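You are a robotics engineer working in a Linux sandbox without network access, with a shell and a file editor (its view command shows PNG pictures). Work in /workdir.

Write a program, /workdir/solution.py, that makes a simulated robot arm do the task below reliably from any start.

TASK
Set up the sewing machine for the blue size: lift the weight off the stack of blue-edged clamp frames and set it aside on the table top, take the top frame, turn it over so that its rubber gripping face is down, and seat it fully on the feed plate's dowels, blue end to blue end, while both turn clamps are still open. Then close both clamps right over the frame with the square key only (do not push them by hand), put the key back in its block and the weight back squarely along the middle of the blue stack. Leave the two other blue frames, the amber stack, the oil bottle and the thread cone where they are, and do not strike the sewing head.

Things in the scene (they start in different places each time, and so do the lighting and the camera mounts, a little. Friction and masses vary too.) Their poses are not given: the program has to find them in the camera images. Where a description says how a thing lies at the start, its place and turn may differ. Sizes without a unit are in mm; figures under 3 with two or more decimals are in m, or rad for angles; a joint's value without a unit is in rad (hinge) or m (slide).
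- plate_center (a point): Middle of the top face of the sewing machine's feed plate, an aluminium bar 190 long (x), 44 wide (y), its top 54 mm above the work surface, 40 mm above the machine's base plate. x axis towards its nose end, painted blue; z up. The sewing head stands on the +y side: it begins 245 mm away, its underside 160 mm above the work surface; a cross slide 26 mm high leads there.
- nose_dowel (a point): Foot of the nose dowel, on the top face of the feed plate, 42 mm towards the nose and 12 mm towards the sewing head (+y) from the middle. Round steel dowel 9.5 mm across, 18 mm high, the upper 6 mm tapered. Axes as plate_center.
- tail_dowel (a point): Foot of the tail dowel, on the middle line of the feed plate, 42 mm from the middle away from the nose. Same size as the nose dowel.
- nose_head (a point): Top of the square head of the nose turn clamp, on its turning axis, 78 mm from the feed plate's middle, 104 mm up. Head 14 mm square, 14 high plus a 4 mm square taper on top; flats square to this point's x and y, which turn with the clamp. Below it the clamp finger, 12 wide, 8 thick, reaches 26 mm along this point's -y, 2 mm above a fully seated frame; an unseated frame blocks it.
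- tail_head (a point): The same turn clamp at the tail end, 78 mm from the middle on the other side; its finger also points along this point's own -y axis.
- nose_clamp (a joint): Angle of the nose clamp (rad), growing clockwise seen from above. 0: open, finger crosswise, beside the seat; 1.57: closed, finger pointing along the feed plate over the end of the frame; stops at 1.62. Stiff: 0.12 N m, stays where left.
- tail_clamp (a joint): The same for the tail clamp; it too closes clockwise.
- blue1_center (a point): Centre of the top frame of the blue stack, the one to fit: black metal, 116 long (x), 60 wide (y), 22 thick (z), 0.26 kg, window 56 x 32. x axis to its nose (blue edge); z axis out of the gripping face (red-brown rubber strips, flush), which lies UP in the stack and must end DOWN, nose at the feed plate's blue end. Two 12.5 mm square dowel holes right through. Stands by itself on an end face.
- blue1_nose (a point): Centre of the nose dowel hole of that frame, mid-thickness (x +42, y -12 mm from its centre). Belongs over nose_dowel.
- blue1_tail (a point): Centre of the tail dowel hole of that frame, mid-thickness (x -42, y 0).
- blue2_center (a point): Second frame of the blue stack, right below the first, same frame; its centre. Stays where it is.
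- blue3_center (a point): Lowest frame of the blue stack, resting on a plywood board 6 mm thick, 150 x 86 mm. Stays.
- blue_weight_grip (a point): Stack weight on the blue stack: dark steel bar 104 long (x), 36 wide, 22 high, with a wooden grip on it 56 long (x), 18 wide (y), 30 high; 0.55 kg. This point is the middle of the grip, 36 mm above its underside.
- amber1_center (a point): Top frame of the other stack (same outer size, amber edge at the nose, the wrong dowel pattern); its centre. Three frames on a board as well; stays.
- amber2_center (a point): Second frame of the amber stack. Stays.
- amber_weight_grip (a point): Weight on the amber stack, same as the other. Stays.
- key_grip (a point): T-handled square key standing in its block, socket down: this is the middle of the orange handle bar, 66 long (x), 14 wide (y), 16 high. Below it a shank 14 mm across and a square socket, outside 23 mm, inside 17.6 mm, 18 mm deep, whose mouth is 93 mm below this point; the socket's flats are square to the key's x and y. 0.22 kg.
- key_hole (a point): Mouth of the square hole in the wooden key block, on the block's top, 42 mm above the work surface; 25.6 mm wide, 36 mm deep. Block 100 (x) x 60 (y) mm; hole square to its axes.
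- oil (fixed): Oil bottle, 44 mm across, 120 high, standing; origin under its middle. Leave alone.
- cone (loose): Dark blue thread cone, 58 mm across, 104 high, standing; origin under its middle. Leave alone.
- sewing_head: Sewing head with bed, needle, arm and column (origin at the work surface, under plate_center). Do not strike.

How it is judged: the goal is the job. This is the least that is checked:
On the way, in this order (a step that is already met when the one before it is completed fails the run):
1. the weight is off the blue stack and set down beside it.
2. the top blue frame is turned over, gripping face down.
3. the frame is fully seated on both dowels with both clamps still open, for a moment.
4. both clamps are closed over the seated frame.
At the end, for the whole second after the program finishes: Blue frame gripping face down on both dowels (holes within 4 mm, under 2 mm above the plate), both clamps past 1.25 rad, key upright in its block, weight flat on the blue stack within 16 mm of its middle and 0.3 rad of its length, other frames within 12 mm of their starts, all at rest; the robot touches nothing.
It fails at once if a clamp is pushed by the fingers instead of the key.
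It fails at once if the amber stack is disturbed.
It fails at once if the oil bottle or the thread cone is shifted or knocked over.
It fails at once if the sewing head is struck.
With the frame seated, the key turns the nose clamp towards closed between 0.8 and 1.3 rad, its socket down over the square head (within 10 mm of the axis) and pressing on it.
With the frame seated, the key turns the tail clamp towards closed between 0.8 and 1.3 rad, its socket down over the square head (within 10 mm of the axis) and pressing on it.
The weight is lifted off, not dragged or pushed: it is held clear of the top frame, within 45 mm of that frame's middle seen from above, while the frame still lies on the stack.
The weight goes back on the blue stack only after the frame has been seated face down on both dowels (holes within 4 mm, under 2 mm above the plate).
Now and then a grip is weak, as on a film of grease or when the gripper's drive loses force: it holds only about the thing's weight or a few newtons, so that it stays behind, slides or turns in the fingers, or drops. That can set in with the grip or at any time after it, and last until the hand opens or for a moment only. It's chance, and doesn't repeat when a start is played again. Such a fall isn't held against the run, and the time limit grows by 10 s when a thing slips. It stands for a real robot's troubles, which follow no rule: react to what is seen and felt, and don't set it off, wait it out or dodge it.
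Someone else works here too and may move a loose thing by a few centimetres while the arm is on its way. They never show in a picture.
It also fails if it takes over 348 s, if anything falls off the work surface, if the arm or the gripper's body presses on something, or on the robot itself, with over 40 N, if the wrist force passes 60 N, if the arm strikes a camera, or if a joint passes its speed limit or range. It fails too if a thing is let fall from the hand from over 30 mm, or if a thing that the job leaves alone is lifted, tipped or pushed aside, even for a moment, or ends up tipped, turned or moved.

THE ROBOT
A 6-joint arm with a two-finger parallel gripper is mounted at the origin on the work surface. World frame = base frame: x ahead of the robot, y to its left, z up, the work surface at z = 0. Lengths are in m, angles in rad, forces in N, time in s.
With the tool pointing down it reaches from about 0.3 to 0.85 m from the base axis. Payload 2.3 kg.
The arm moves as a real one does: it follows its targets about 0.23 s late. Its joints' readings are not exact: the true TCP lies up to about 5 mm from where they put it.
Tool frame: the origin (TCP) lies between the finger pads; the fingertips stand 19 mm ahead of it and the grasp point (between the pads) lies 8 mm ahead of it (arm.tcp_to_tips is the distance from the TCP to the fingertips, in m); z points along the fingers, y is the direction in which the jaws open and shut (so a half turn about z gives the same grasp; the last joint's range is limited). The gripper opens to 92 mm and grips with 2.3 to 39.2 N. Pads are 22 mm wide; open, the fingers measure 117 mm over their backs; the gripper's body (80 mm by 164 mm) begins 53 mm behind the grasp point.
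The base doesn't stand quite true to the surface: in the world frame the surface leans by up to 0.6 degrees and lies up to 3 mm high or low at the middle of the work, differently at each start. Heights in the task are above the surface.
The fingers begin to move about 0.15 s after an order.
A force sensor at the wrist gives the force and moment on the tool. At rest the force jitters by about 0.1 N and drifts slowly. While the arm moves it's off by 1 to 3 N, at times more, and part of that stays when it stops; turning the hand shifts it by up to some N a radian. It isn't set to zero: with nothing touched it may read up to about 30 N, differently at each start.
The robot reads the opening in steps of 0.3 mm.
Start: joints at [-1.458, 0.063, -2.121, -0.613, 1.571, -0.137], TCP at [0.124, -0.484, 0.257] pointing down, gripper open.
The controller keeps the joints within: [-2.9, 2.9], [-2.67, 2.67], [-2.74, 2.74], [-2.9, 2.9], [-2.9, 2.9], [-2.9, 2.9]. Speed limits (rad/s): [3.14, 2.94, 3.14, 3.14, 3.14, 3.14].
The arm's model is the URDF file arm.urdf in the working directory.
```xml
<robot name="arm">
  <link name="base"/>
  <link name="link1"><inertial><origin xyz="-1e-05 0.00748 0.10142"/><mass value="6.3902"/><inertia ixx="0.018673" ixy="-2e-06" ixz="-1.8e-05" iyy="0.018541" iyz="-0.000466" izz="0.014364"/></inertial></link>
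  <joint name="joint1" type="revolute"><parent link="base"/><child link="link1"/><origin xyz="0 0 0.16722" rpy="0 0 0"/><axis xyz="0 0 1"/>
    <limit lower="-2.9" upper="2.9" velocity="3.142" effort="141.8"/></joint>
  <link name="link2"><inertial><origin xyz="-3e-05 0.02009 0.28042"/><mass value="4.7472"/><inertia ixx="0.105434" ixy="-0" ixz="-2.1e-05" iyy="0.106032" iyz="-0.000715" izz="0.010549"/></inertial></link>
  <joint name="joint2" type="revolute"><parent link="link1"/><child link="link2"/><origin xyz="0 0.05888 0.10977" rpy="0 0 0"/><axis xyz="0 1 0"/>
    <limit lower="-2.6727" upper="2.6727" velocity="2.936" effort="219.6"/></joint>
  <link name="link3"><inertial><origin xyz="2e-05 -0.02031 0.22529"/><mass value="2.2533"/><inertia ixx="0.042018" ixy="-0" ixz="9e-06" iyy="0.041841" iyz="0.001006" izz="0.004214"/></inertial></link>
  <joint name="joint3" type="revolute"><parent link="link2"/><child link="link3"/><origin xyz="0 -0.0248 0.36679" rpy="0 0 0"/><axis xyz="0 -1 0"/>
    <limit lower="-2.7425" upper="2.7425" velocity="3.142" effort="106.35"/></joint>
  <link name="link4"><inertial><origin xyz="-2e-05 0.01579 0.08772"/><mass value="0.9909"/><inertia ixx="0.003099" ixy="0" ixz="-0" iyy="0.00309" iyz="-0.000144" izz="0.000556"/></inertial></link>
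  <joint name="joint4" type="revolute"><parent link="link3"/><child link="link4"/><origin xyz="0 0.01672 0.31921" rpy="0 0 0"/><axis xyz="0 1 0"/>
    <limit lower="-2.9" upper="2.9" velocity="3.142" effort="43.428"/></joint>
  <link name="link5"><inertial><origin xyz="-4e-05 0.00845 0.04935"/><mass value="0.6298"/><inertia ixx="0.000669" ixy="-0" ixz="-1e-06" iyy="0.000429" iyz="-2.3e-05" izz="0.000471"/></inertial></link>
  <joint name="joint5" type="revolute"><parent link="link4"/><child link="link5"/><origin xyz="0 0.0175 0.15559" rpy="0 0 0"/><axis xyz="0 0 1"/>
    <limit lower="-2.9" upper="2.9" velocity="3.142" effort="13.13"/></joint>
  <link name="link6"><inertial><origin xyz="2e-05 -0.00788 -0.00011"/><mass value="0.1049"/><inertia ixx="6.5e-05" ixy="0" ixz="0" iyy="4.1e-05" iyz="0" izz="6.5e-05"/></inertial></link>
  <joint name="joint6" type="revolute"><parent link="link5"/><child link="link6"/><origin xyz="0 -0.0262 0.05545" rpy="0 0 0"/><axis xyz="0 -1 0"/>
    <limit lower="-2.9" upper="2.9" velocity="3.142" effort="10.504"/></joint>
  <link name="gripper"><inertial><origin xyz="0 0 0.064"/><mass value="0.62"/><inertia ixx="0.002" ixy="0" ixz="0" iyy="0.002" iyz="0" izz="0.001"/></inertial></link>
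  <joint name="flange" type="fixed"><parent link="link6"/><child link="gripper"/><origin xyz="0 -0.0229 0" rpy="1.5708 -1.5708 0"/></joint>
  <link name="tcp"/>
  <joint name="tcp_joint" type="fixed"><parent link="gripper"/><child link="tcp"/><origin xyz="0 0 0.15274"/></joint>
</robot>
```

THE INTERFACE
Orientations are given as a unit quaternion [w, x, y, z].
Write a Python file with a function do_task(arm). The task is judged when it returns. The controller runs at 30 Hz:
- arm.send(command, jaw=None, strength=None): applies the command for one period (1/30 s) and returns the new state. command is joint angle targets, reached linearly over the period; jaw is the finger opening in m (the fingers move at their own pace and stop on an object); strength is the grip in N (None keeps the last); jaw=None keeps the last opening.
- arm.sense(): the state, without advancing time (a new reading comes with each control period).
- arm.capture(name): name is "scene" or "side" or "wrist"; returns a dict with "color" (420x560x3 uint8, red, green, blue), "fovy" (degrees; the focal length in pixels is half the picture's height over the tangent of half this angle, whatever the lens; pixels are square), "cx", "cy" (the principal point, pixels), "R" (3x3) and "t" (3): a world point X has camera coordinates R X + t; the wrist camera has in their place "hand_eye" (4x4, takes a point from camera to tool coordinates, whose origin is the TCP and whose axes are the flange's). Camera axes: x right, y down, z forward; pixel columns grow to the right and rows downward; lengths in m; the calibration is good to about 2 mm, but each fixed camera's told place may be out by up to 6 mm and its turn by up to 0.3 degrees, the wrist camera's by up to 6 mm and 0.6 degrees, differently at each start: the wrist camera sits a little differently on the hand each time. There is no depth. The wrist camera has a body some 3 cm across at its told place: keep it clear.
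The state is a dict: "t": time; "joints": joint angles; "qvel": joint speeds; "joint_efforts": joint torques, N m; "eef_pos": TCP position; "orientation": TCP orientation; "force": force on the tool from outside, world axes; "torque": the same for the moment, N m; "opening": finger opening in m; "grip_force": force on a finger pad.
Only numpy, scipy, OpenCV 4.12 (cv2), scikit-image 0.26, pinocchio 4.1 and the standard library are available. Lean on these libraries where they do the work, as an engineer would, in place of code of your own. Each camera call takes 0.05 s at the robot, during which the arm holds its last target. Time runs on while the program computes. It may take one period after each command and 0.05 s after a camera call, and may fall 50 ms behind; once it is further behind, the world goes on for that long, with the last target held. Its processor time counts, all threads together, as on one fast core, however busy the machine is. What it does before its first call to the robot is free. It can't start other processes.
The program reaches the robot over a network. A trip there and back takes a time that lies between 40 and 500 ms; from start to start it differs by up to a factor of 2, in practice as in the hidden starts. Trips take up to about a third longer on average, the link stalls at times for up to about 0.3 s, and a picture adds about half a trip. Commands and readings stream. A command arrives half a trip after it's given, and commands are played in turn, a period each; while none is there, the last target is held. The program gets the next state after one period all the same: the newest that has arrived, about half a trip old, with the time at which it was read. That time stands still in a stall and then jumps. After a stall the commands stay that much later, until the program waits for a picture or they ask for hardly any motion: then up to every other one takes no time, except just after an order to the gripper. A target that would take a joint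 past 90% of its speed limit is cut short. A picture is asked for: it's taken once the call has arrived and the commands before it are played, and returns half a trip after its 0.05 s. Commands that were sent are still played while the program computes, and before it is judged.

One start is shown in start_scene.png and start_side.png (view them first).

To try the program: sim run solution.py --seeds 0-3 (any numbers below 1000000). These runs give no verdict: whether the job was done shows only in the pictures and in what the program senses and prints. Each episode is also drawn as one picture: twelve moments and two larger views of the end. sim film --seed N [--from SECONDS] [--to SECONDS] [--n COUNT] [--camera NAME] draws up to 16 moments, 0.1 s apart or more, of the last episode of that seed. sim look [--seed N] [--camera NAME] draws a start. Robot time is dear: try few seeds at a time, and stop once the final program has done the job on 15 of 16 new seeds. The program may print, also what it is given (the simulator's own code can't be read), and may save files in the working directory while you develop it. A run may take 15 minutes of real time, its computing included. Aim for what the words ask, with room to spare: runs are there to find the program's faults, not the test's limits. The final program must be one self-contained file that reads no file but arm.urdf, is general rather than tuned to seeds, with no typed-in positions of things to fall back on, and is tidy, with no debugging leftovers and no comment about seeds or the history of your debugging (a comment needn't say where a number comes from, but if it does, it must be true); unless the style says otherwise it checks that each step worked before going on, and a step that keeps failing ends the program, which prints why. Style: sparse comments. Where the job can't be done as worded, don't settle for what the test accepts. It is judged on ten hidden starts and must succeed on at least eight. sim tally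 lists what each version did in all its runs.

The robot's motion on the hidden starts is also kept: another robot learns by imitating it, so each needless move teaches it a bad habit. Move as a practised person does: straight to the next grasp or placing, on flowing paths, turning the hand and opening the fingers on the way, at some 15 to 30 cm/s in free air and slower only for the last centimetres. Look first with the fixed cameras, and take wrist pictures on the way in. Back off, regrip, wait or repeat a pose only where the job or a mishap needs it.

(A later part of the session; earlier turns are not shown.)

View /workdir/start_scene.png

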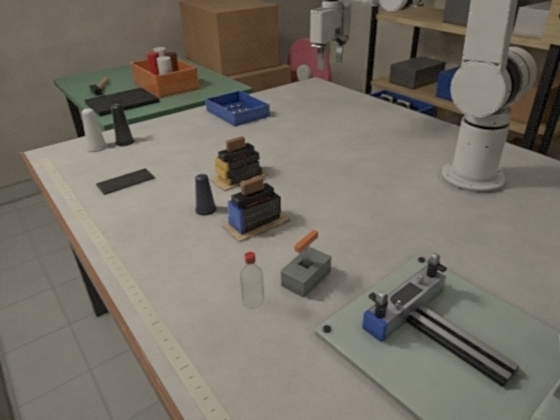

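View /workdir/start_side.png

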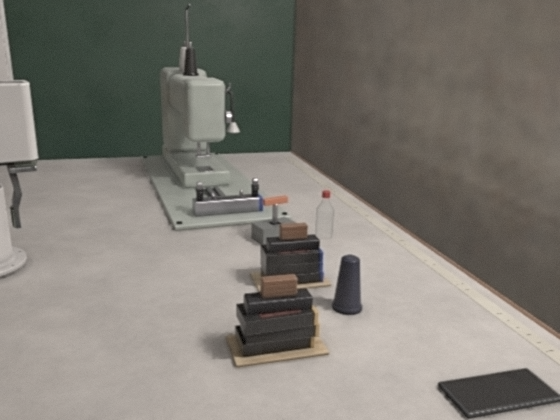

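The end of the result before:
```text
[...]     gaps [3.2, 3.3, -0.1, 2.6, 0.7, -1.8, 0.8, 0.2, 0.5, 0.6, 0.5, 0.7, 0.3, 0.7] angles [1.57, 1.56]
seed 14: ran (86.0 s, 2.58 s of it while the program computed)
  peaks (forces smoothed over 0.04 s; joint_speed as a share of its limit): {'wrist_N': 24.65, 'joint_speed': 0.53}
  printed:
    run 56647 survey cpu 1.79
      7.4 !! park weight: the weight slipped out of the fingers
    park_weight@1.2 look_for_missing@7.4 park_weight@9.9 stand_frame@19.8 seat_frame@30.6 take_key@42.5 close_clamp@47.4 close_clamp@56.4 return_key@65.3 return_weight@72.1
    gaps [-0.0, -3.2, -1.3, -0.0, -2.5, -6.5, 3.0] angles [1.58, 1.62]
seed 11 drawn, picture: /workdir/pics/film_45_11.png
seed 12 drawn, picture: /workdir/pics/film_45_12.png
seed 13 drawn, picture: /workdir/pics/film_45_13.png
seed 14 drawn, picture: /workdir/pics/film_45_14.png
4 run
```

```bash
cd /workdir && python dev/fits.py 53972 | head -18 | cut -c1-120;python dev/fits.py 52490 | head -6;  python dev/two.py 53972:1,2,9 52490:1,2,10
```

View /workdir/pics/z.png

```text
53972 told [  67.5   -4.5 -132.9] fovy 57.63264405929814
   3 1.1 fingers 0.98  cam [-1.6 -4.2 -3.2 -0.7 -4.9 -4.4] q6 -0.14
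   1 0.3 feed plate 0.33 [477.  223.7  54.    0.    0.  -17.1] cam [-1.6 -4.2 -3.2 -0.7 -4.9 -4.4] q6 -0.14
   2 0.7 feed plate 0.48 [473.4 214.3  54.   -0.   -0.  -13.5] cam [-1.6 -4.2 -3.2 -0.7 -4.9 -4.4] q6 -0.14
   1 0.3 key block 0.76 [623.8  13.2  42.   -0.   -0.  -17. ] cam [-1.6 -4.2 -3.2 -0.7 -4.9 -4.4] q6 -0.14
park_weight 1.1
   4 4.6 frame 0.87 [ 601.3 -242.5   61.     0.    -0.   -13.5] cam [-1.6 -4.2 -3.2 -0.9 -4.9 -4.4] q6 -0.29
   4 4.6 weight 0.9 [ 604.2 -243.9  108.    -0.     0.   -10. ] cam [-1.6 -4.2 -3.2 -0.9 -4.9 -4.4] q6 -0.29
   5 9.0 weight 0.85 [ -0.7  -0.1   9.6 179.4  -1.1  -0.2] cam [-1.4 -4.2 -3.2 -0.4 -5.6 -4. ] q6 -0.16
stand_frame 11.3
   6 13.8 frame 0.94 [ 599.6 -241.2   61.     0.    -0.   -13.5] cam [-1.4 -4.2 -3.2 -0.5 -5.5 -4. ] q6 -0.28
   7 18.1 frame 0.93 [ -3.4   0.   15.7 179.9 -24.8  -0. ] cam [-1.4 -4.2 -3.3 -0.7 -5.7 -3.9] q6 -0.96
seat_frame 21.0
   8 24.4 frame 0.95 [427.7 -49.9  58.  -79.8  90.    3.7] cam [-1.4 -4.2 -3.2 -0.5 -5.4 -3.8] q6 0.46
   9 29.3 frame 0.94 [ -9.1  -0.   11.9   0.  -23.9  -0. ] cam [-1.4 -4.2 -3.2 -0.5 -5.5 -3.8] q6 0.46
   9 29.3 feed plate 0.33 [473.8 215.6  54.   -0.   -0.  -13.6] cam [-1.4 -4.2 -3.2 -0.5 -5.5 -3.8] q6 0.46
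seat_frame 29.3
   10 30.7 frame 0.95 [ -9.1  -0.   11.9   0.2 -23.7  -0.1] cam [-1.4 -4.2 -3.2 -0.5 -5.4 -3.8] q6 0.46
52490 told [  67.5   -4.5 -133. ] fovy 57.63264405929814
   3 1.7 fingers 0.93  cam [-2.9 -1.8  2.8 -6.5 -5.  -3.1] q6 -0.14
   1 0.4 feed plate 0.85 [487.  244.8  54.    0.    0.   -3. ] cam [-2.9 -1.8  2.8 -6.5 -5.  -3.1] q6 -0.14
   2 1.1 feed plate 0.6 [486.  244.4  54.    0.    0.   -3. ] cam [-2.9 -1.8  2.8 -6.5 -5.  -3.1] q6 -0.14
   1 0.4 key block 0.76 [682.1 -36.   42.    0.   -0.   -1.4] cam [-2.9 -1.8  2.8 -6.5 -5.  -3.1] q6 -0.14
park_weight 1.7
```

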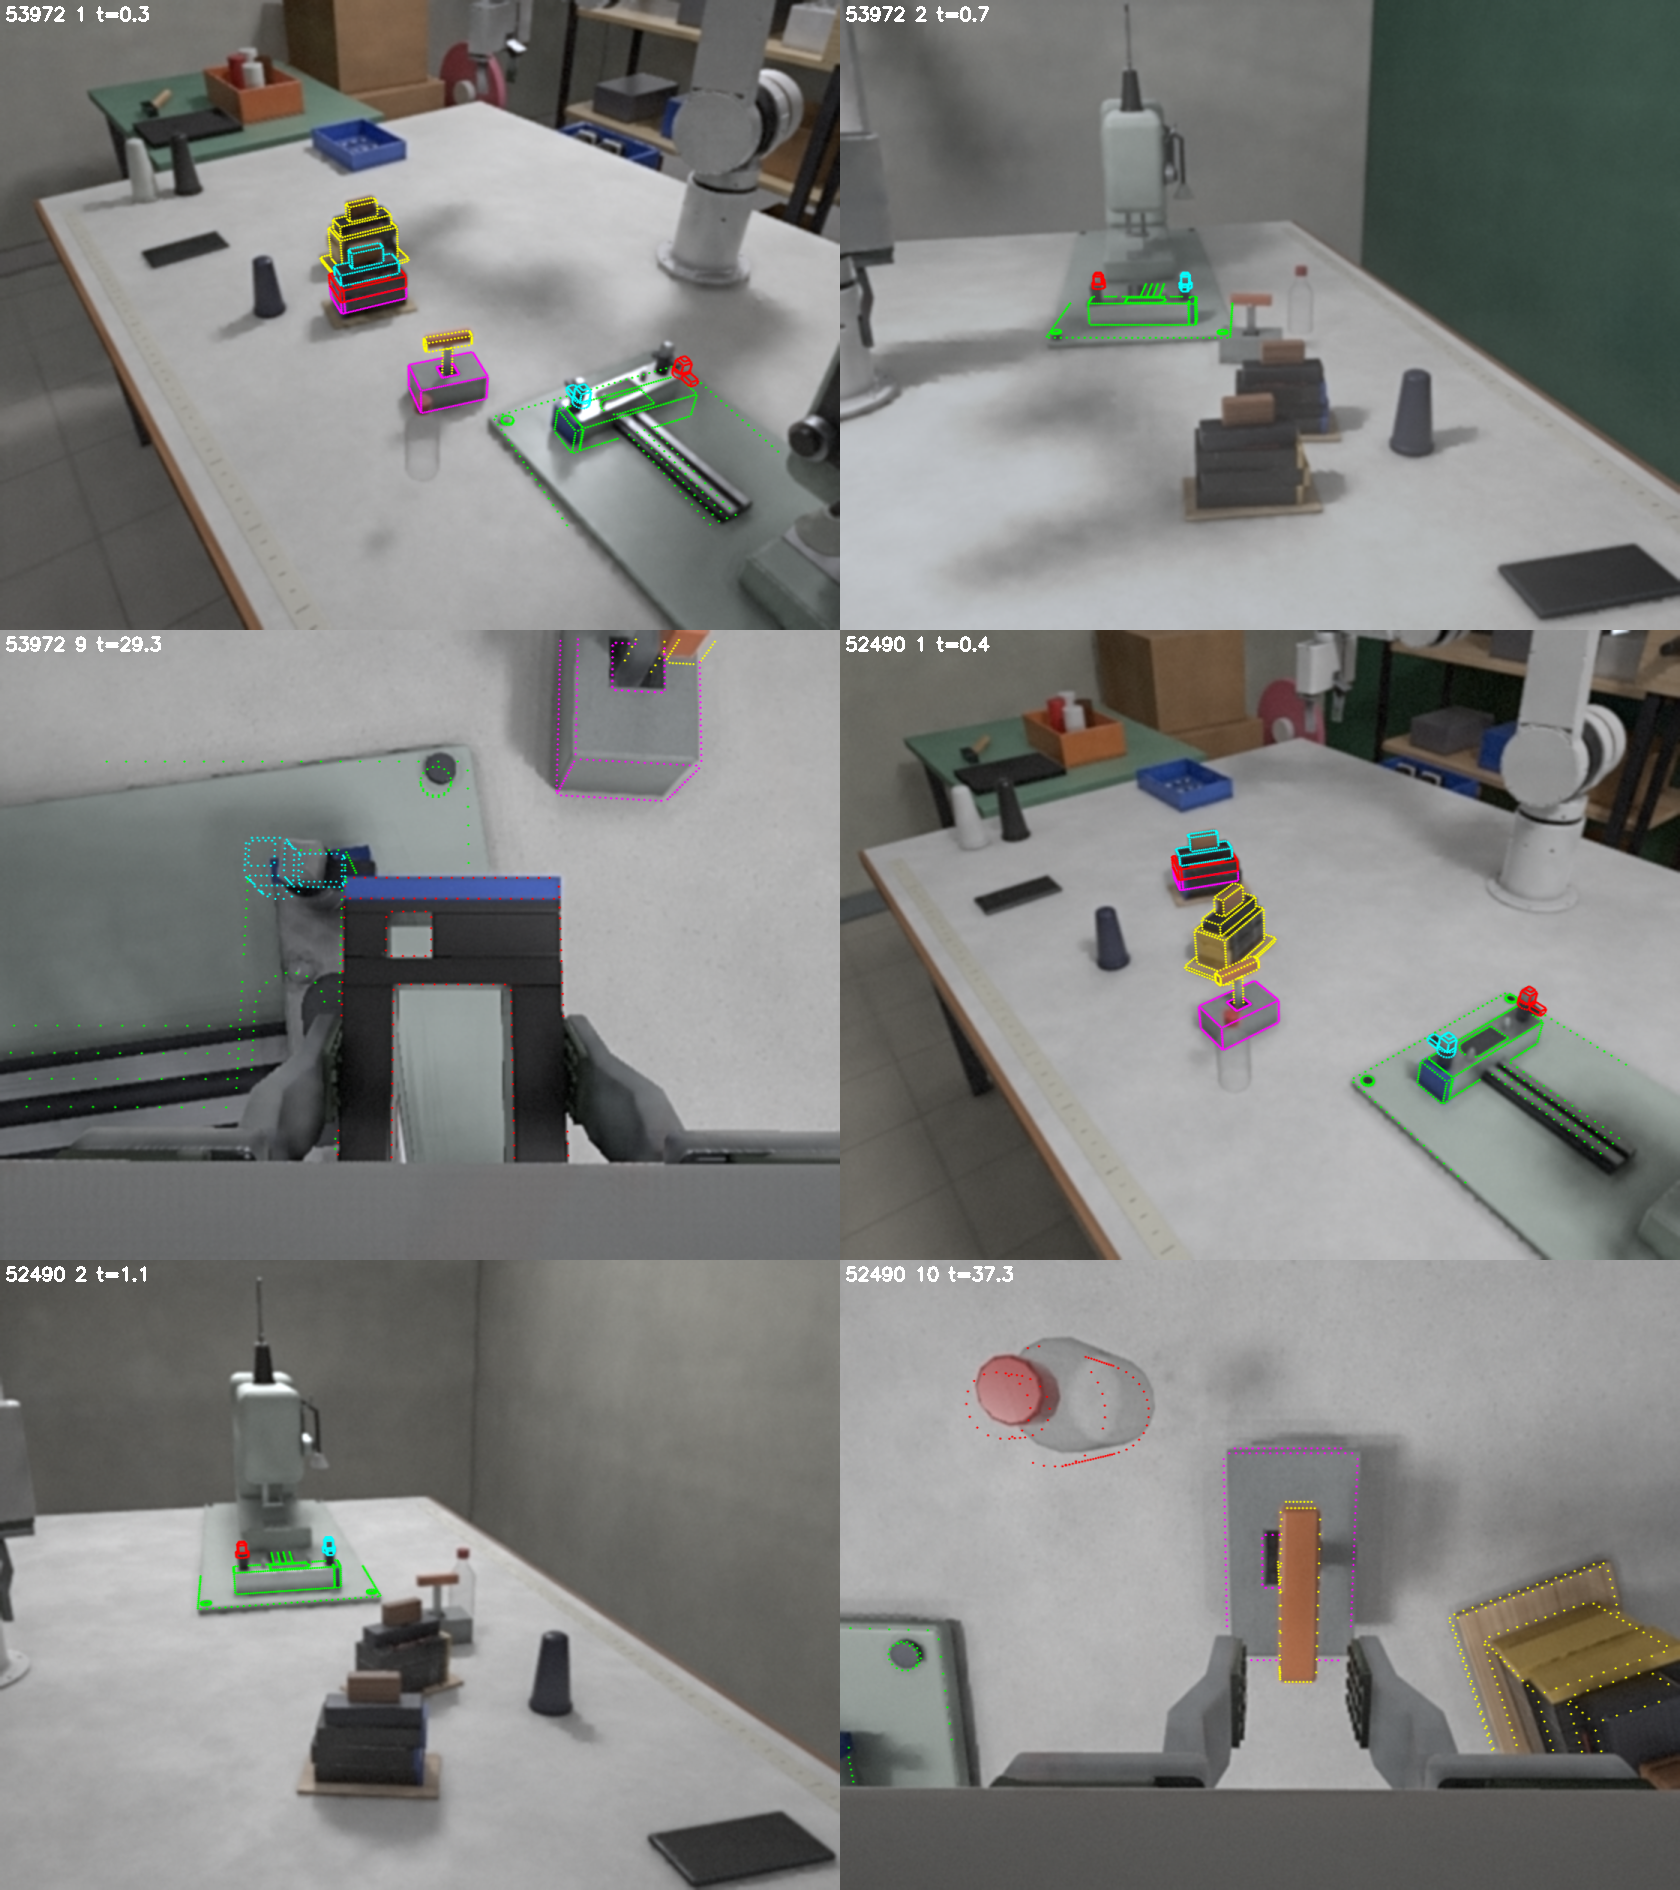

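```bash
cd /workdir && cat dev/grab.py; time sim run dev/grab.py --seeds 100-123 | grep -c ran; ls data | wc -l
```

```bash
cd /workdir && cat > dev/t23.py <<'E'
from rd import *
V=views(load('52490'));j=job(V,9,'post');r=j.robot;r.held=None;j.world.put(j.frame,j.seat(),RESTING);names=['table']+[t.name for t in j.world.things]
print({t.name:show(j.pose(t))[[0,1,5]].round().tolist() for t in j.world.things})
for d in (15,-15,0,8,-8):
  for g in grasps((0,0,0),EY,leaning(-EZ,EX,d),14):
    for b in (0,.065):
      tool=backed_off(j.pose(j.key)@g.tool,b);q=r.solve(tool);c=r.clearances([q],.042,None,[j.key])[0];print(d,b,q[5].round(2),{n:round(x*1000) for n,x in zip(names,c) if x<.03})
E
python dev/t23.py
```

```text
import pickle, numpy as np, os, time
def do_task(arm):
    s=arm.sense()
    d={n:arm.capture(n) for n in ("scene","side","wrist")}
    d['state']=s
    k=len(os.listdir('/workdir/data'))
    pickle.dump(d,open(f'/workdir/data/g{k}_{int(time.time()*1000)%100000}.pkl','wb'))
    np.set_printoptions(precision=4,suppress=True)
    print(s, arm.sense()['t'], arm.tcp_to_tips, [a for a in dir(arm) if a[0]!='_'])
    for n in ("scene","side","wrist"):
        print(n,{k:v for k,v in d[n].items() if k!='color'})
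        if n!='wrist': print('pos',-np.array(d[n]['R']).T@d[n]['t'])
24
39

real	1m38.646s
user	0m0.071s
sys	0m0.030s
```

```text
{'feed plate': [488.0, 241.0, -3.0], 'tail clamp': [410.0, 245.0, 177.0], 'nose clamp': [566.0, 237.0, -3.0], 'amber stack': [585.0, -193.0, 20.0], 'blue stack': [495.0, -402.0, -18.0], 'board': [495.0, -402.0, -18.0], 'frame': [488.0, 241.0, -3.0], 'weight': [287.0, -320.0, -48.0], 'key': [682.0, -36.0, -1.0], 'key block': [685.0, -38.0, -1.0], 'thread cone': [755.0, -298.0, -22.0], 'oil bottle': [756.0, 54.0, 6.0], 'sewing head': [488.0, 241.0, -3.0], 'arm': [0.0, 0.0, 0.0]}
Traceback (most recent call last):
  File "/workdir/dev/t23.py", line 7, in <module>
    tool=backed_off(j.pose(j.key)@g.tool,b);q=r.solve(tool);c=r.clearances([q],.042,None,[j.key])[0];print(d,b,q[5].round(2),{n:round(x*1000) for n,x in zip(names,c) if x<.03})
                                                              ~~~~~~~~~~~~^^^^^^^^^^^^^^^^^^^^^^^
  File "/workdir/solution.py", line 853, in clearances
    joint = CHAIN.joints(q)
  File "/workdir/solution.py", line 97, in joints
    pin.forwardKinematics(self.model, self.data, q)
    ~~~~~~~~~~~~~~~~~~~~~^^^^^^^^^^^^^^^^^^^^^^^^^^
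Boost.Python.ArgumentError: Python argument types in
    None.forwardKinematics(Model, Data, NoneType)
did not match C++ signature:
    forwardKinematics(pinocchio::ModelTpl<double, 0, pinocchio::JointCollectionDefaultTpl> model, pinocchio::DataTpl<double, 0, pinocchio::JointCollectionDefaultTpl> {lvalue} data, Eigen::MatrixBase<Eigen::Matrix<double, -1, 1, 0, -1, 1> > q, Eigen::MatrixBase<Eigen::Matrix<double, -1, 1, 0, -1, 1> > v, Eigen::MatrixBase<Eigen::Matrix<double, -1, 1, 0, -1, 1> > a)
    forwardKinematics(pinocchio::ModelTpl<double, 0, pinocchio::JointCollectionDefaultTpl> model, pinocchio::DataTpl<double, 0, pinocchio::JointCollectionDefaultTpl> {lvalue} data, Eigen::MatrixBase<Eigen::Matrix<double, -1, 1, 0, -1, 1> > q, Eigen::MatrixBase<Eigen::Matrix<double, -1, 1, 0, -1, 1> > v)
    forwardKinematics(pinocchio::ModelTpl<double, 0, pinocchio::JointCollectionDefaultTpl> model, pinocchio::DataTpl<double, 0, pinocchio::JointCollectionDefaultTpl> {lvalue} data, Eigen::MatrixBase<Eigen::Matrix<double, -1, 1, 0, -1, 1> > q)
```

```bash
cd /workdir && sed -i 's/q=r.solve(tool);c=/q=r.solve(tool)\n      if q is None:continue\n      c=/' dev/t23.py && python dev/t23.py | tail -n +2
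cat > dev/sv.py <<'E'
from rd import *
def starts():
    for f in sorted(glob.glob('data/g*'),key=lambda f:int(f[6:].split('_')[0])):
        yield f[5:].split('_')[0],pickle.load(open(f,'rb'))
    for f in sorted(glob.glob('runs/[0-9]*.pkl')):
        if f[5:-4] in '53385 56443 56207 52054 57542 54249 56120':continue
        V=views(load(f[5:-4]));d={n:V[k+1]['shot'] for k,n in enumerate(('scene','side','wrist'))};d['state']=dict(joints=V[3]['v'].q,force=np.zeros(3),opening=V[3]['v'].opening,t=0);yield f[5:-4],d
def surveyed(d):
    class A:
        def sense(s):return d['state']
        def capture(s,n):return d[n]
    j=Job(A());j.survey();return j
if __name__=='__main__':
  ims=[];S={}
  for n,d in starts():
    t=time.process_time()
    try:j=surveyed(d)
    except Failure as e:print(n,e);continue
    dt=time.process_time()-t;w=j.world;S[n]=(w.x,w.P,w.things,j.robot.camera_spot)
    vs=[View(c,d[c],j.robot.q,.092) for c in('scene','side')];sup={}
    for t in w.things:
        if t.name in('feed plate','amber stack','frame','weight','key','key block','thread cone','oil bottle'):
            sup[t.name[-5:]]='/'.join(f'{w.trial(v,t,j.pose(t),planar(.003,.03,.002,.004))[1].support*10:.0f}' for v in vs)+str(show(j.pose(t))[[0,1,5]].round().astype(int).tolist()).replace(' ','')
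    print(n,round(dt,1),*[f'{k}:{v}' for k,v in sup.items()])
    im=draw(w,vs[0],zoom=1)[90:400,110:560].copy();cv2.putText(im,n,(5,20),0,.6,(255,255,255),2);ims.append(im)
  for i in range(0,len(ims),20):sheet(ims[i:i+20],4,f'sv{i//20}')
E
python dev/sv.py
```

```text
15 0 -0.12 {'thread cone': 19}
15 0.065 -0.12 {}
-15 0 -0.14 {}
-15 0.065 -0.14 {}
0 0 -0.13 {}
0 0.065 -0.13 {}
8 0 -0.13 {'thread cone': 27}
8 0.065 -0.12 {}
-8 0 -0.14 {}
-8 0.065 -0.14 {}
g0 1.8 plate:8/6[528,243,-5] stack:6/7[546,-155,-21] frame:4/3[500,-374,-18] eight:4/9[500,-374,-18] key:7/6[600,31,-20] block:8/9[600,31,-20]  cone:8/8[708,-302,-21] ottle:8/6[758,98,4]
g1 1.5 plate:9/7[569,212,5] stack:7/6[531,-219,177] frame:5/6[461,-386,0] eight:6/8[461,-386,0] key:7/7[684,49,167] block:9/8[684,49,167]  cone:8/8[723,-293,-21] ottle:7/7[811,19,10]
g2 1.4 plate:8/5[462,212,1] stack:7/4[585,-162,-166] frame:6/5[474,-421,-22] eight:7/5[474,-421,-22] key:6/5[620,-11,22] block:9/5[620,-11,22]  cone:9/8[704,-293,1] ottle:9/7[736,97,12]
g3 1.5 plate:7/6[579,224,-5] stack:7/6[622,-150,-27] frame:6/5[459,-366,12] eight:7/7[459,-366,12] key:8/6[650,32,-19] block:9/6[650,32,-19]  cone:9/8[740,-302,-19] ottle:8/6[793,13,-13]
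g4 1.4 plate:8/8[561,230,-5] stack:6/7[544,-218,174] frame:5/6[537,-368,-15] eight:7/7[537,-368,-15] key:8/6[597,-2,25] block:9/6[597,-2,25]  cone:9/9[734,-322,-21] ottle:8/5[748,91,1]
g5 1.3 plate:8/5[581,241,-2] stack:6/6[493,-351,-168] frame:6/3[541,-182,-8] eight:7/6[541,-182,-8] key:7/6[694,56,-20] block:9/7[694,56,-20]  cone:8/8[722,-257,-21] ottle:8/7[791,10,-10]
g6 1.3 plate:8/8[492,248,-1] stack:6/6[548,-379,-146] frame:4/3[633,-194,2] eight:7/6[633,-194,2] key:5/5[683,-40,16] block:9/9[683,-40,16]  cone:9/8[718,-300,-21] ottle:8/5[830,3,1]
g7 1.4 plate:8/8[535,221,-3] stack:6/5[554,-185,-18] frame:4/4[489,-373,11] eight:7/7[489,-373,11] key:6/6[701,-17,-2] block:8/8[701,-17,-2]  cone:8/8[754,-270,-16] ottle:8/5[733,80,8]
g15 1.3 plate:8/6[606,208,1] stack:7/5[531,-153,-167] frame:6/8[513,-399,-6] eight:6/7[513,-399,-6] key:8/7[670,-23,-16] block:8/6[670,-23,-16]  cone:6/0[507,-133,-13] ottle:7/6[788,30,-24]
g16 1.3 plate:8/7[560,212,-5] stack:6/6[500,-397,180] frame:5/5[581,-176,18] eight:7/6[581,-176,18] key:7/5[651,-48,8] block:9/9[651,-48,8]  cone:9/8[732,-281,-21] ottle:8/6[781,36,-14]
g17 1.4 plate:7/5[561,235,4] stack:6/6[557,-421,-168] frame:5/4[535,-195,6] eight:6/7[535,-195,6] key:7/4[617,-24,-16] block:8/9[617,-24,-16]  cone:8/3[749,-351,-20] ottle:8/1[828,1,-2]
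g18 1.5 plate:8/7[510,199,-2] stack:7/6[550,-170,-18] frame:5/6[482,-365,8] eight:6/7[482,-365,8] key:7/8[652,16,-2] block:9/7[652,16,-2]  cone:8/9[721,-261,-4] ottle:8/7[762,98,-5]
g19 1.4 plate:8/7[514,226,-5] stack:6/6[509,-374,-172] frame:5/4[622,-156,4] eight:7/7[622,-156,4] key:7/8[657,-2,-2] block:8/0[657,-2,-2]  cone:9/8[711,-308,-22] ottle:8/7[802,90,-12]
g20 1.4 plate:9/6[559,221,0] stack:6/6[500,-436,-21] frame:6/2[628,-159,-2] eight:6/4[628,-159,-2] key:0/0[487,-457,-167] block:0/3[487,-457,-167]  cone:8/8[724,-274,-22] ottle:9/6[796,95,-7]
g21 1.7 plate:8/8[478,232,0] stack:7/6[601,-210,-178] frame:4/7[477,-464,-6] eight:6/7[477,-464,-6] key:7/6[670,-23,6] block:8/7[670,-23,6]  cone:9/8[725,-320,-18] ottle:8/6[769,13,-10]
g22 1.4 plate:8/6[501,186,3] stack:6/6[605,-224,170] frame:4/5[517,-414,11] eight:7/7[517,-414,11] key:6/5[687,28,-175] block:9/6[687,28,-175]  cone:8/8[762,-312,-17] ottle:7/6[830,39,-10]
g23 1.5 plate:7/4[551,251,-2] stack:5/6[531,-207,-172] frame:5/6[493,-349,24] eight:7/8[493,-349,24] key:6/2[633,-59,17] block:9/4[633,-59,17]  cone:9/7[724,-279,-18] ottle:8/0[768,36,-11]
g24 1.3 plate:8/7[468,215,-2] stack:5/7[529,-377,179] frame:5/6[613,-246,-5] eight:7/8[613,-246,-5] key:8/6[656,33,20] block:9/8[656,33,20]  cone:9/8[752,-330,-18] ottle:7/7[772,63,-10]
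g25 1.7 plate:8/6[576,212,0] stack:6/6[523,-416,-172] frame:5/4[516,-205,6] eight:7/7[516,-205,6] key:7/7[663,-42,171] block:9/8[663,-42,171]  cone:9/9[718,-327,-16] ottle:8/6[767,50,-13]
g26 1.2 plate:7/8[524,176,2] stack:6/6[504,-390,-166] frame:4/4[620,-207,16] eight:7/6[620,-207,16] key:9/0[609,-234,26] block:0/2[609,-234,26]  cone:9/8[733,-292,-19] ottle:8/7[786,-6,-5]
g27 1.4 plate:8/7[520,221,-6] stack:5/7[496,-365,-158] frame:7/6[568,-152,-10] eight:7/7[568,-152,-10] key:6/6[633,3,10] block:9/9[633,3,10]  cone:9/8[710,-348,-21] ottle:8/7[784,67,-7]
g28 1.7 plate:8/8[488,170,2] stack:7/7[563,-145,-167] frame:5/6[429,-329,-11] eight:6/7[429,-329,-11] key:7/8[658,-36,-19] block:8/8[658,-36,-19]  cone:9/8[721,-304,-22] ottle:8/5[775,50,-16]
g29 1.3 plate:8/7[496,241,2] stack:6/7[535,-428,174] frame:7/1[552,-210,-7] eight:7/7[552,-210,-7] key:6/6[592,3,-4] block:8/8[592,3,-4]  cone:9/8[757,-267,-19] ottle:8/7[772,75,-8]
g30 1.4 plate:8/8[514,224,4] stack:7/6[563,-186,-171] frame:5/6[526,-349,3] eight:7/7[526,-349,3] key:6/7[600,-65,17] block:9/9[600,-65,17]  cone:8/8[739,-284,-16] ottle:8/7[840,3,0]
g31 1.4 plate:8/7[563,242,5] stack:6/6[566,-212,-177] frame:4/7[547,-371,6] eight:6/7[547,-371,6] key:6/6[693,-62,9] block:9/9[693,-62,9]  cone:0/0[594,523,17] ottle:8/5[776,58,2]
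g32 1.3 plate:8/6[583,252,-2] stack:6/5[550,-211,-178] frame:4/5[537,-353,0] eight:6/4[537,-353,0] key:7/5[653,23,10] block:9/6[653,23,10]  cone:9/8[756,-296,-18] ottle:8/8[782,23,-10]
g33 1.5 plate:8/4[575,210,-3] stack:6/5[598,-197,26] frame:4/6[532,-361,16] eight:7/7[532,-361,16] key:7/5[625,32,32] block:9/5[625,32,32]  cone:9/9[726,-291,-19] ottle:8/7[784,46,-11]
g34 1.4 plate:8/5[518,226,-4] stack:6/5[509,-370,-167] frame:7/6[645,-199,-22] eight:5/7[645,-199,-22] key:8/6[555,61,-175] block:9/8[555,61,-175]  cone:8/7[725,-345,-22] ottle:8/6[774,43,-5]
g35 1.3 plate:8/6[498,222,2] stack:6/6[492,-419,160] frame:5/4[601,-228,-4] eight:6/6[601,-228,-4] key:8/7[680,54,30] block:9/3[680,54,30]  cone:8/8[724,-321,-15] ottle:8/5[794,25,-4]
g36 1.3 plate:8/7[563,242,-4] stack:4/6[552,-388,1] frame:5/6[640,-201,-14] eight:7/7[640,-201,-14] key:0/0[632,-220,-20] block:0/4[632,-220,-20]  cone:8/9[770,-269,5] ottle:7/5[736,73,10]
g37 1.6 plate:7/7[531,244,0] stack:7/6[550,-192,-158] frame:3/6[523,-383,-2] eight:6/7[523,-383,-2] key:6/6[594,81,35] block:8/8[594,81,35]  cone:8/8[725,-305,1] ottle:8/7[794,70,-13]
g38 1.3 plate:8/4[478,225,-4] stack:6/6[601,-197,5] frame:4/7[533,-390,-6] eight:6/8[533,-390,-6] key:6/4[654,-40,-2] block:8/9[654,-40,-2]  cone:8/9[730,-321,1] ottle:8/2[732,83,18]
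52490 1.7 plate:8/7[485,243,-3] stack:6/5[585,-193,20] frame:4/7[494,-406,-20] eight:7/7[494,-406,-20] key:5/6[682,-36,-1] block:8/8[682,-36,-1]  cone:9/8[755,-298,-22] ottle:8/6[756,54,6]
53972 1.6 plate:3/6[474,215,-14] stack:6/7[524,-393,174] frame:6/5[607,-238,-11] eight:7/7[607,-238,-11] key:7/7[624,13,-17] block:8/7[624,13,-17]  cone:8/9[749,-334,-19] ottle:8/3[738,115,-3]
54293 1.3 plate:7/8[476,223,3] stack:7/8[470,-401,158] frame:3/4[566,-160,0] eight:7/7[566,-160,0] key:7/8[601,8,2] block:9/6[601,8,2]  cone:9/8[755,-319,-16] ottle:9/7[812,77,-10]
56036 1.5 plate:8/6[542,248,3] stack:6/7[495,-429,175] frame:6/2[533,-220,17] eight:7/5[533,-220,17] key:7/6[665,29,10] block:8/9[665,29,10]  cone:8/9[723,-302,-21] ottle:8/6[771,95,2]
56647 1.6 plate:8/8[535,251,4] stack:5/7[532,-366,-14] frame:5/5[602,-233,0] eight:6/8[602,-233,0] key:7/6[677,-47,1] block:8/9[677,-47,1]  cone:9/9[742,-296,-21] ottle:8/7[766,28,-9]
56849 1.5 plate:8/5[543,237,-4] stack:6/5[554,-205,164] frame:5/1[487,-399,9] eight:6/5[487,-399,9] key:7/3[597,-18,8] block:9/7[597,-18,8]  cone:9/9[708,-277,-20] ottle:8/6[758,93,-1]
57212 1.3 plate:7/5[568,232,-4] stack:6/7[546,-192,-17] frame:3/7[523,-341,-15] eight:5/8[523,-341,-15] key:7/4[675,-49,-7] block:9/7[675,-49,-7]  cone:9/8[769,-274,-13] ottle:7/6[770,48,-5]
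```

```bash
cd /workdir && cat > dev/t23.py <<'E'
from rd import *
V=views(load('52490'));j=job(V,10);r=j.robot;names=['table']+[t.name for t in j.world.things if t is not j.key]
for g in KEY_GRASPS[0]:
    for b in (0,.065):
      tool=backed_off(j.pose(j.key)@g.tool,b);q=r.solve(tool)
      if q is None:print('none',show(tool));continue
      c=r.clearances([q],.042,None,[j.key])[0];print(b,show(tool),q.round(2),{n:round(x*1000) for n,x in zip(names,c) if x<.03})
from sv import *
ims=[]
for n,d in starts():
    if n in 'g20 g26 g36 g15 g31 53972'.split():
        ims+=[cv2.resize(d[c]['color'][60:420,80:560],None,fx=1.3,fy=1.3,interpolation=cv2.INTER_CUBIC) for c in('scene',)]
sheet(ims,3)
E
python dev/t23.py
```

View /workdir/pics/z.png

```text
0 [ 684.2  -36.1  106.7 -180.    15.    -1.4] [-0.15  0.81 -1.35 -0.32  1.54 -0.12] {'oil bottle': 19}
0.065 [ 701.   -36.5  169.5 -180.    15.    -1.4] [-0.14  0.77 -1.2  -0.13  1.54 -0.12] {}
none [680.  -36.  106.7 180.   15.  178.6]
none [663.2 -35.6 169.5 180.   15.  178.6]
```

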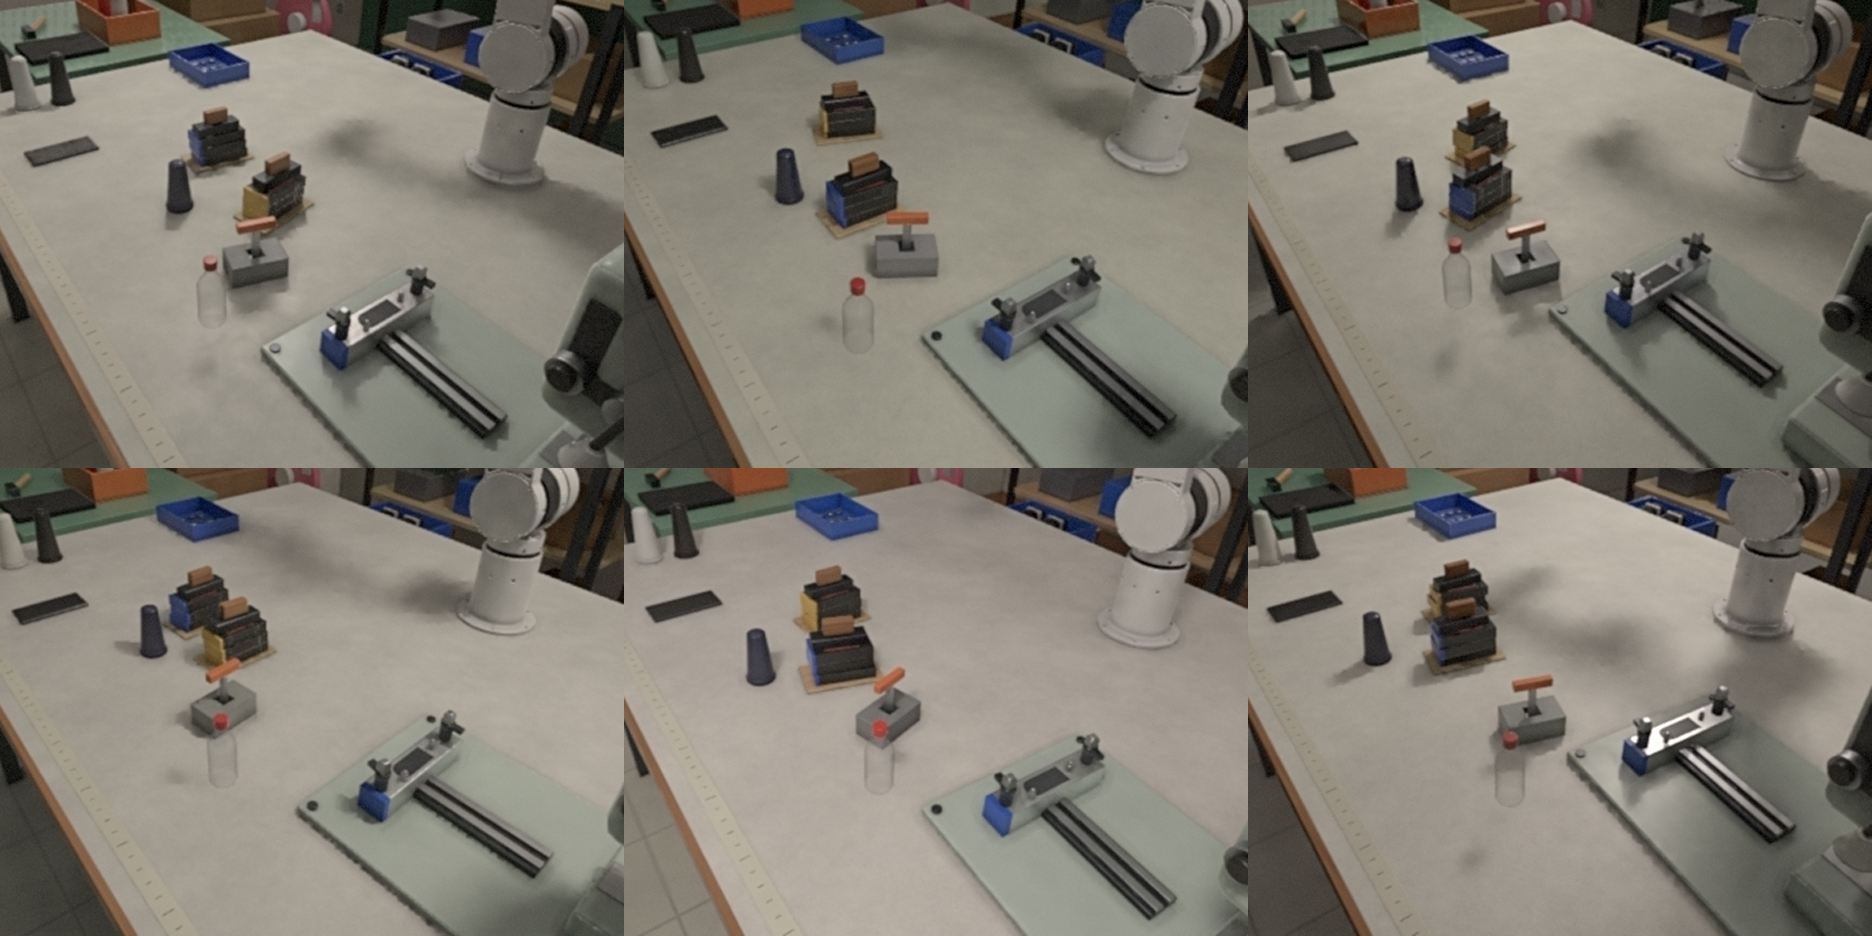

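```bash
cd /workdir && PYTHONPATH=dev python - <<'E'
from ed import *
p='src/b_shapes.py'
edit(p,('def key_shape():','def key_shape(in_block=False):'),('''(-93, -69))
''','''(-93, -69))
    if in_block:
        s.box((-50, 50), (-30, 30), (-99, -57))
'''),('SEWING_HEAD =','KEY_IN_BLOCK = key_shape(in_block=True)\nSEWING_HEAD ='))
p='src/c_vision.py'
edit(p,(between(p,'    def blobs(','    def nearest_edges'),'''    def blobs(self, colour):
        """Middles of the patches of a colour, and of their thickest parts in case two patches touch."""
        mask = (self.colour(colour) > 0.5).astype(np.uint8)
        _, _, stats, centres = cv2.connectedComponentsWithStats(mask)
        depth = cv2.GaussianBlur(cv2.distanceTransform(mask, cv2.DIST_L2, 3), (0, 0), 2)
        peaks = peak_local_max(depth, min_distance=7, threshold_abs=1.2)
        return np.concatenate([centres[1:][stats[1:, cv2.CC_STAT_AREA] >= 8], peaks[:, ::-1]])

'''))
edit('src/a_geom.py',('import Rotation\n','import Rotation\nfrom skimage.feature import peak_local_max\n'))
p='src/d_world.py'
edit(p,('view.blobs(colour, 8)','view.blobs(colour)'),
('''        return points[wanted if around is None else wanted & (norm((points - around)[:, :2], axis=1) < 0.22)]
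''','''        if around is not None:
            return points[wanted & (norm((points - around)[:, :2], axis=1) < 0.22)]
        for thing in self.things:
            wanted &= self.gaps(points, thing) > 30 * MM
        return points[wanted]
'''),
('''lie within the arm's reach, were they at height z."""''','''would lie at height z: around a place, or else away from all known things."""'''),
('self.name, self.shape, self.berth = name, shape, berth','self.name, self.shape = name, shape\n        self.berth = berth * np.array([[-1, -1, -0.4], [1, 1, 0.4]])'),
('planar(15 * MM, 0.25), rounds=4, count=100)','planar(15 * MM, 0.15), rounds=4, count=100)'))
edit('src/e_motion.py',('for a, b in thing.shape.solids:','for a, b in thing.shape.solids + thing.berth:'),('.min(1) - thing.berth','.min(1)'))
p='src/f_job.py'
edit(p,(between(p,'        def found(name','        rough ='),'''        def found(name, shape, colour, mark, height, turns=36):
            poses = world.find([scene, side], shape, colour, np.array(mark) * MM, [rigid(height * MM * EZ)], 5, turns)
            fits = []
            for T, score in poses:
                T, fit = world.trial(scene, Thing(name, shape), T, planar(5 * MM, 0.05) + RESTING)
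                other = world.trial(side, Thing(name, shape), T, planar(5 * MM, 0.05, 3 * MM, 0.003))[1]
                fits.append((score + 2 * fit.support + other.support, max(fit.support, other.support), T))
            _, support, T = max(fits, key=lambda fit: fit[0], default=(0, 0, None))
            if support < 0.4:
                raise Failure(f"the {name} is not to be seen")
            return T

'''),
('54, 2)[0], rough)','54, 72), rough)'),
(between(p,'        first, *others =','        stacks = [world.search'),'''        piles = [Thing("amber stack", STACK, 8 * MM) for _ in range(2)]
        for pile in piles:
            world.put(pile, found("frame stack", STACK, "warm", (0, 0, 111), 0), RESTING)
'''),
('''STACK, T, planar(25 * MM, 0.25), [pile], rounds=4, count=80)[0]
                  for pile, T in zip(piles, stacks)]''','''STACK, self.pose(pile), planar(12 * MM, 0.2), [pile], rounds=4, count=80)[0]
                  for pile in piles]'''),
(between(p,'        key = found("key"','        for name, shape, colour, mark in'),'''        key = found("key", KEY_IN_BLOCK, "warm", (0, 0, 0), 99)
        world.put(self.key, key, rough)
        world.put(self.block, key @ inv(KEY_IN_HOLE), rough)
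        world.measure(scene, self.block)
'''),
('0, 2, 1)[0], RESTING)','0, 1), RESTING)'),
('''        world.put(Thing("sewing head", SEWING_HEAD), np.eye(4), RESTING, self.plate)
        world.put(Thing("arm", ARM_COLUMN), np.eye(4), RESTING)
''',''),
('''            world.measure(view, self.plate)

''','''            world.measure(view, self.plate)
        world.put(Thing("sewing head", SEWING_HEAD), np.eye(4), RESTING, self.plate)
        world.put(Thing("arm", ARM_COLUMN), np.eye(4), RESTING)

'''),
('''KEY_GRASPS = [[grasps((0, 0, 0), EY, leaning(-EZ, end * EX, 15), 14)[end > 0] for end in (1, -1)]]''','''KEY_GRASPS = [[grasps((0, 0, 0), EY, leaning(-EZ, end * EX, d), 14)[end > 0] for end in (1, -1)] for d in (15, 8)]'''),
('robot.grasp.opening):\n                return goal','robot.grasp.opening, room=2 * MM):\n                return goal'),
('''        guess, _ = world.search([view], PLATE, self.pose(self.plate), planar(8 * MM, 0.03, 4 * MM), [self.plate],
                                rounds=4, count=80)
        return world.measure(view, self.plate, guess, 0.4) >= 0.4
''','''        guess, _ = world.search([view], PLATE, self.pose(self.plate), planar(8 * MM, 0.03, 4 * MM), [self.plate],
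                                rounds=4, count=80)
        return world.measure(view, self.plate, guess, 0.55) >= 0.55 or self.track(view, self.plate, MOVED)
'''))
edit('dev/rd.py',("t=Thing(n,SH[n]);t.anchor","t=Thing(n,SH[n],{'amber stack':.008,'thread cone':.015,'oil bottle':.015,'tail clamp':.002,'nose clamp':.002}.get(n,0));t.anchor"))
E
python dev/sv.py
```

```text
g0 5.0 plate:8/6[528,243,-5] stack:6/7[547,-152,-21] frame:4/3[500,-374,-18] eight:4/9[500,-374,-18] key:7/6[602,33,-19] block:8/8[600,32,-19]  cone:8/8[707,-304,-1] ottle:8/5[758,97,-1]
g1 5.1 plate:9/7[569,213,5] stack:7/6[532,-219,-4] frame:5/6[460,-385,0] eight:6/8[460,-385,0] key:6/7[686,52,-14] block:9/8[684,49,-13]  cone:8/8[722,-298,-8] ottle:7/6[810,18,-5]
g2 5.5 plate:8/4[462,212,1] stack:7/4[586,-162,14] frame:6/5[475,-421,-20] eight:7/4[475,-421,-20] key:6/6[622,-8,23] block:9/5[621,-10,22]  cone:8/8[704,-294,-4] ottle:8/7[736,96,1]
g3 4.8 plate:7/6[580,224,-5] stack:6/6[620,-151,-29] frame:6/5[459,-367,12] eight:7/7[459,-367,12] key:8/6[652,33,162] block:9/5[651,33,161]  cone:9/8[738,-308,-8] ottle:8/7[793,14,-2]
g4 4.1 plate:8/8[561,230,-5] stack:6/7[544,-218,175] frame:6/5[536,-369,-14] eight:6/7[536,-369,-14] key:8/6[598,-1,26] block:9/6[597,-2,25]  cone:9/8[732,-328,-4] ottle:8/5[748,92,9]
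g5 5.5 plate:8/5[581,241,-2] stack:6/7[494,-352,11] frame:6/3[541,-181,-9] eight:7/7[541,-181,-9] key:7/7[696,58,160] block:9/7[694,56,160]  cone:8/8[721,-261,4] ottle:8/7[791,10,-11]
g6 5.5 plate:8/8[492,248,-1] stack:6/6[547,-379,32] frame:5/3[632,-193,0] eight:7/7[632,-193,0] key:5/5[684,-38,16] block:9/10[683,-40,16]  cone:9/8[716,-305,-3] ottle:8/5[830,4,-13]
g7 5.4 plate:8/8[535,221,-3] stack:7/5[553,-188,-18] frame:4/5[488,-377,11] eight:7/7[488,-377,11] key:6/6[702,-14,178] block:8/8[701,-16,178]  cone:8/8[751,-276,-4] ottle:8/5[733,80,0]
g15 4.8 plate:8/6[606,208,1] stack:7/5[533,-152,13] frame:5/7[514,-398,-7] eight:6/7[514,-398,-7] key:8/7[670,-22,164] block:8/6[670,-22,164]  cone:9/8[681,-275,-5] ottle:7/6[789,32,-4]
g16 4.8 plate:8/7[560,213,-5] stack:6/7[501,-397,179] frame:5/4[580,-177,18] eight:7/7[580,-177,18] key:7/5[652,-46,-171] block:9/9[651,-48,-172]  cone:9/8[730,-286,2] ottle:8/7[782,38,8]
g17 the key is not to be seen
g18 5.4 plate:8/7[510,200,-2] stack:7/6[550,-169,-17] frame:5/6[483,-366,9] eight:5/7[483,-366,9] key:7/8[655,19,-2] block:9/7[653,17,-2]  cone:9/8[719,-267,-8] ottle:8/7[762,99,-4]
g19 4.4 plate:8/7[514,226,-5] stack:6/6[509,-374,7] frame:5/4[623,-156,5] eight:7/7[623,-156,5] key:7/8[658,-2,178] block:8/0[657,-2,178]  cone:9/8[709,-313,-12] ottle:8/8[802,92,3]
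g20 5.6 plate:9/6[558,220,0] stack:6/7[500,-436,-20] frame:6/2[628,-158,-1] eight:6/4[628,-158,-1] key:6/2[646,0,149] block:9/7[644,-2,149]  cone:9/8[721,-282,8] ottle:8/6[795,93,4]
g21 5.2 plate:5/8[482,231,1] stack:7/6[601,-211,-179] frame:5/7[478,-465,-6] eight:6/7[478,-465,-6] key:7/6[667,-23,-174] block:8/7[666,-24,-174]  cone:9/8[721,-324,-4] ottle:8/6[766,13,0]
g22 5.6 plate:8/6[501,186,3] stack:6/6[604,-228,-11] frame:4/5[517,-412,14] eight:7/7[517,-412,14] key:6/4[688,30,-174] block:9/7[687,28,-174]  cone:8/8[762,-312,6] ottle:7/6[830,39,0]
g23 5.5 plate:7/4[551,252,-2] stack:5/5[528,-208,-174] frame:5/6[493,-348,23] eight:7/8[493,-348,23] key:6/2[634,-57,-163] block:9/4[633,-59,-163]  cone:9/5[723,-281,-4] ottle:9/0[769,38,-7]
g24 5.5 plate:8/7[468,215,-2] stack:5/7[529,-377,178] frame:5/6[613,-246,-6] eight:7/8[613,-246,-6] key:8/6[656,33,21] block:9/8[656,33,20]  cone:9/9[751,-333,-4] ottle:7/7[773,64,-5]
g25 5.4 plate:8/7[576,212,0] stack:6/5[523,-416,-173] frame:5/4[516,-207,8] eight:7/7[516,-207,8] key:7/8[665,-39,172] block:9/8[663,-42,172]  cone:9/8[715,-332,-4] ottle:8/6[768,51,-8]
g26 5.6 plate:7/8[524,175,2] stack:6/6[505,-390,13] frame:4/3[620,-207,17] eight:7/7[620,-207,17] key:7/7[664,9,168] block:9/6[664,8,168]  cone:9/8[731,-299,-2] ottle:8/7[786,-7,-5]
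g27 5.6 plate:8/7[521,221,-6] stack:6/6[496,-367,22] frame:7/6[568,-153,-9] eight:7/7[568,-153,-9] key:7/6[634,4,-170] block:9/9[633,4,-170]  cone:9/9[709,-351,-4] ottle:8/7[784,67,-6]
g28 5.6 plate:8/8[488,170,1] stack:7/6[562,-145,16] frame:5/6[429,-330,-12] eight:6/7[429,-330,-12] key:7/8[658,-34,161] block:8/7[658,-35,161]  cone:8/8[720,-309,9] ottle:7/5[776,51,1]
g29 5.4 plate:8/7[496,242,2] stack:6/6[535,-429,-6] frame:7/1[553,-209,-9] eight:7/7[553,-209,-9] key:5/6[594,6,-4] block:8/8[592,4,-4]  cone:9/8[757,-269,2] ottle:8/7[771,74,-5]
g30 5.0 plate:8/8[514,225,4] stack:6/5[562,-188,10] frame:5/6[526,-350,4] eight:7/7[526,-350,4] key:6/7[600,-64,17] block:9/9[600,-65,17]  cone:9/8[738,-286,0] ottle:8/7[839,2,-5]
g31 5.5 plate:8/7[563,242,5] stack:6/6[566,-213,-177] frame:4/7[546,-372,6] eight:6/7[546,-372,6] key:6/6[694,-59,-171] block:9/9[693,-62,-171]  cone:8/8[690,-327,-2] ottle:8/5[776,58,-8]
g32 5.5 plate:8/7[584,252,-2] stack:6/4[551,-211,3] frame:3/5[537,-354,-1] eight:6/6[537,-354,-1] key:6/6[656,25,10] block:9/7[654,23,10]  cone:9/8[755,-300,-1] ottle:8/8[784,25,-7]
g33 5.1 plate:8/4[575,210,-3] stack:7/5[596,-198,24] frame:4/6[532,-361,17] eight:7/7[532,-361,17] key:7/5[627,34,33] block:9/5[626,32,32]  cone:9/8[725,-294,2] ottle:8/7[784,46,-8]
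g34 6.2 plate:8/5[518,226,-4] stack:6/5[510,-370,13] frame:7/6[644,-202,-23] eight:4/8[644,-202,-23] key:8/5[557,63,-174] block:9/8[556,61,-175]  cone:8/8[727,-340,-7] ottle:8/4[775,43,9]
g35 5.5 plate:8/6[498,222,2] stack:6/6[491,-421,161] frame:6/4[600,-230,1] eight:6/5[600,-230,1] key:8/6[681,55,31] block:9/3[680,54,30]  cone:8/8[721,-327,-10] ottle:8/5[794,24,-8]
g36 6.3 plate:8/7[562,240,-4] stack:5/6[551,-388,1] frame:6/6[641,-199,-15] eight:7/7[641,-199,-15] key:6/6[650,-25,17] block:9/7[648,-28,16]  cone:8/9[767,-278,-1] ottle:6/5[737,75,4]
g37 5.8 plate:7/7[531,245,0] stack:7/6[549,-191,23] frame:3/6[524,-384,-1] eight:6/7[524,-384,-1] key:6/6[595,83,35] block:8/8[594,81,35]  cone:8/8[724,-308,-4] ottle:8/7[794,69,4]
g38 6.0 plate:5/5[485,222,-4] stack:6/6[597,-201,-175] frame:4/7[531,-391,-7] eight:6/8[531,-391,-7] key:6/4[652,-42,178] block:9/8[651,-43,178]  cone:9/8[728,-327,4] ottle:8/2[730,80,-5]
52490 5.7 plate:8/7[485,243,-3] stack:6/6[584,-193,21] frame:4/5[494,-403,-19] eight:7/7[494,-403,-19] key:5/6[684,-34,179] block:8/8[682,-36,179]  cone:8/8[753,-303,10] ottle:8/6[755,53,8]
53972 5.5 plate:9/8[467,194,-5] stack:6/7[524,-396,-7] frame:5/6[605,-241,-11] eight:7/7[605,-241,-11] key:7/7[628,16,163] block:8/6[625,15,163]  cone:8/9[750,-337,0] ottle:8/7[740,115,-4]
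54293 5.8 plate:7/8[476,223,3] stack:7/8[470,-401,159] frame:4/4[567,-160,0] eight:7/7[567,-160,0] key:7/8[602,8,-177] block:9/6[601,8,-178]  cone:9/8[754,-323,-1] ottle:8/7[812,77,2]
56036 4.7 plate:8/6[542,248,3] stack:6/7[495,-430,175] frame:7/2[532,-221,16] eight:7/5[532,-221,16] key:7/6[667,30,11] block:8/9[665,29,10]  cone:8/8[721,-307,2] ottle:7/6[770,95,1]
56647 5.1 plate:8/8[535,252,4] stack:3/6[530,-365,170] frame:4/4[602,-235,1] eight:6/8[602,-235,1] key:7/7[678,-45,-179] block:8/9[677,-47,-179]  cone:9/8[740,-301,1] ottle:8/6[767,28,-5]
56849 5.7 plate:8/5[544,238,-4] stack:6/5[553,-210,-14] frame:4/1[488,-397,7] eight:5/5[488,-397,7] key:7/4[598,-16,8] block:9/7[597,-17,8]  cone:9/9[707,-279,2] ottle:8/6[758,93,9]
57212 5.6 plate:7/5[568,233,-4] stack:5/7[546,-192,165] frame:4/7[520,-346,-10] eight:5/8[520,-346,-10] key:7/4[675,-47,173] block:9/7[675,-48,173]  cone:9/7[766,-282,6] ottle:8/6[771,50,8]
```

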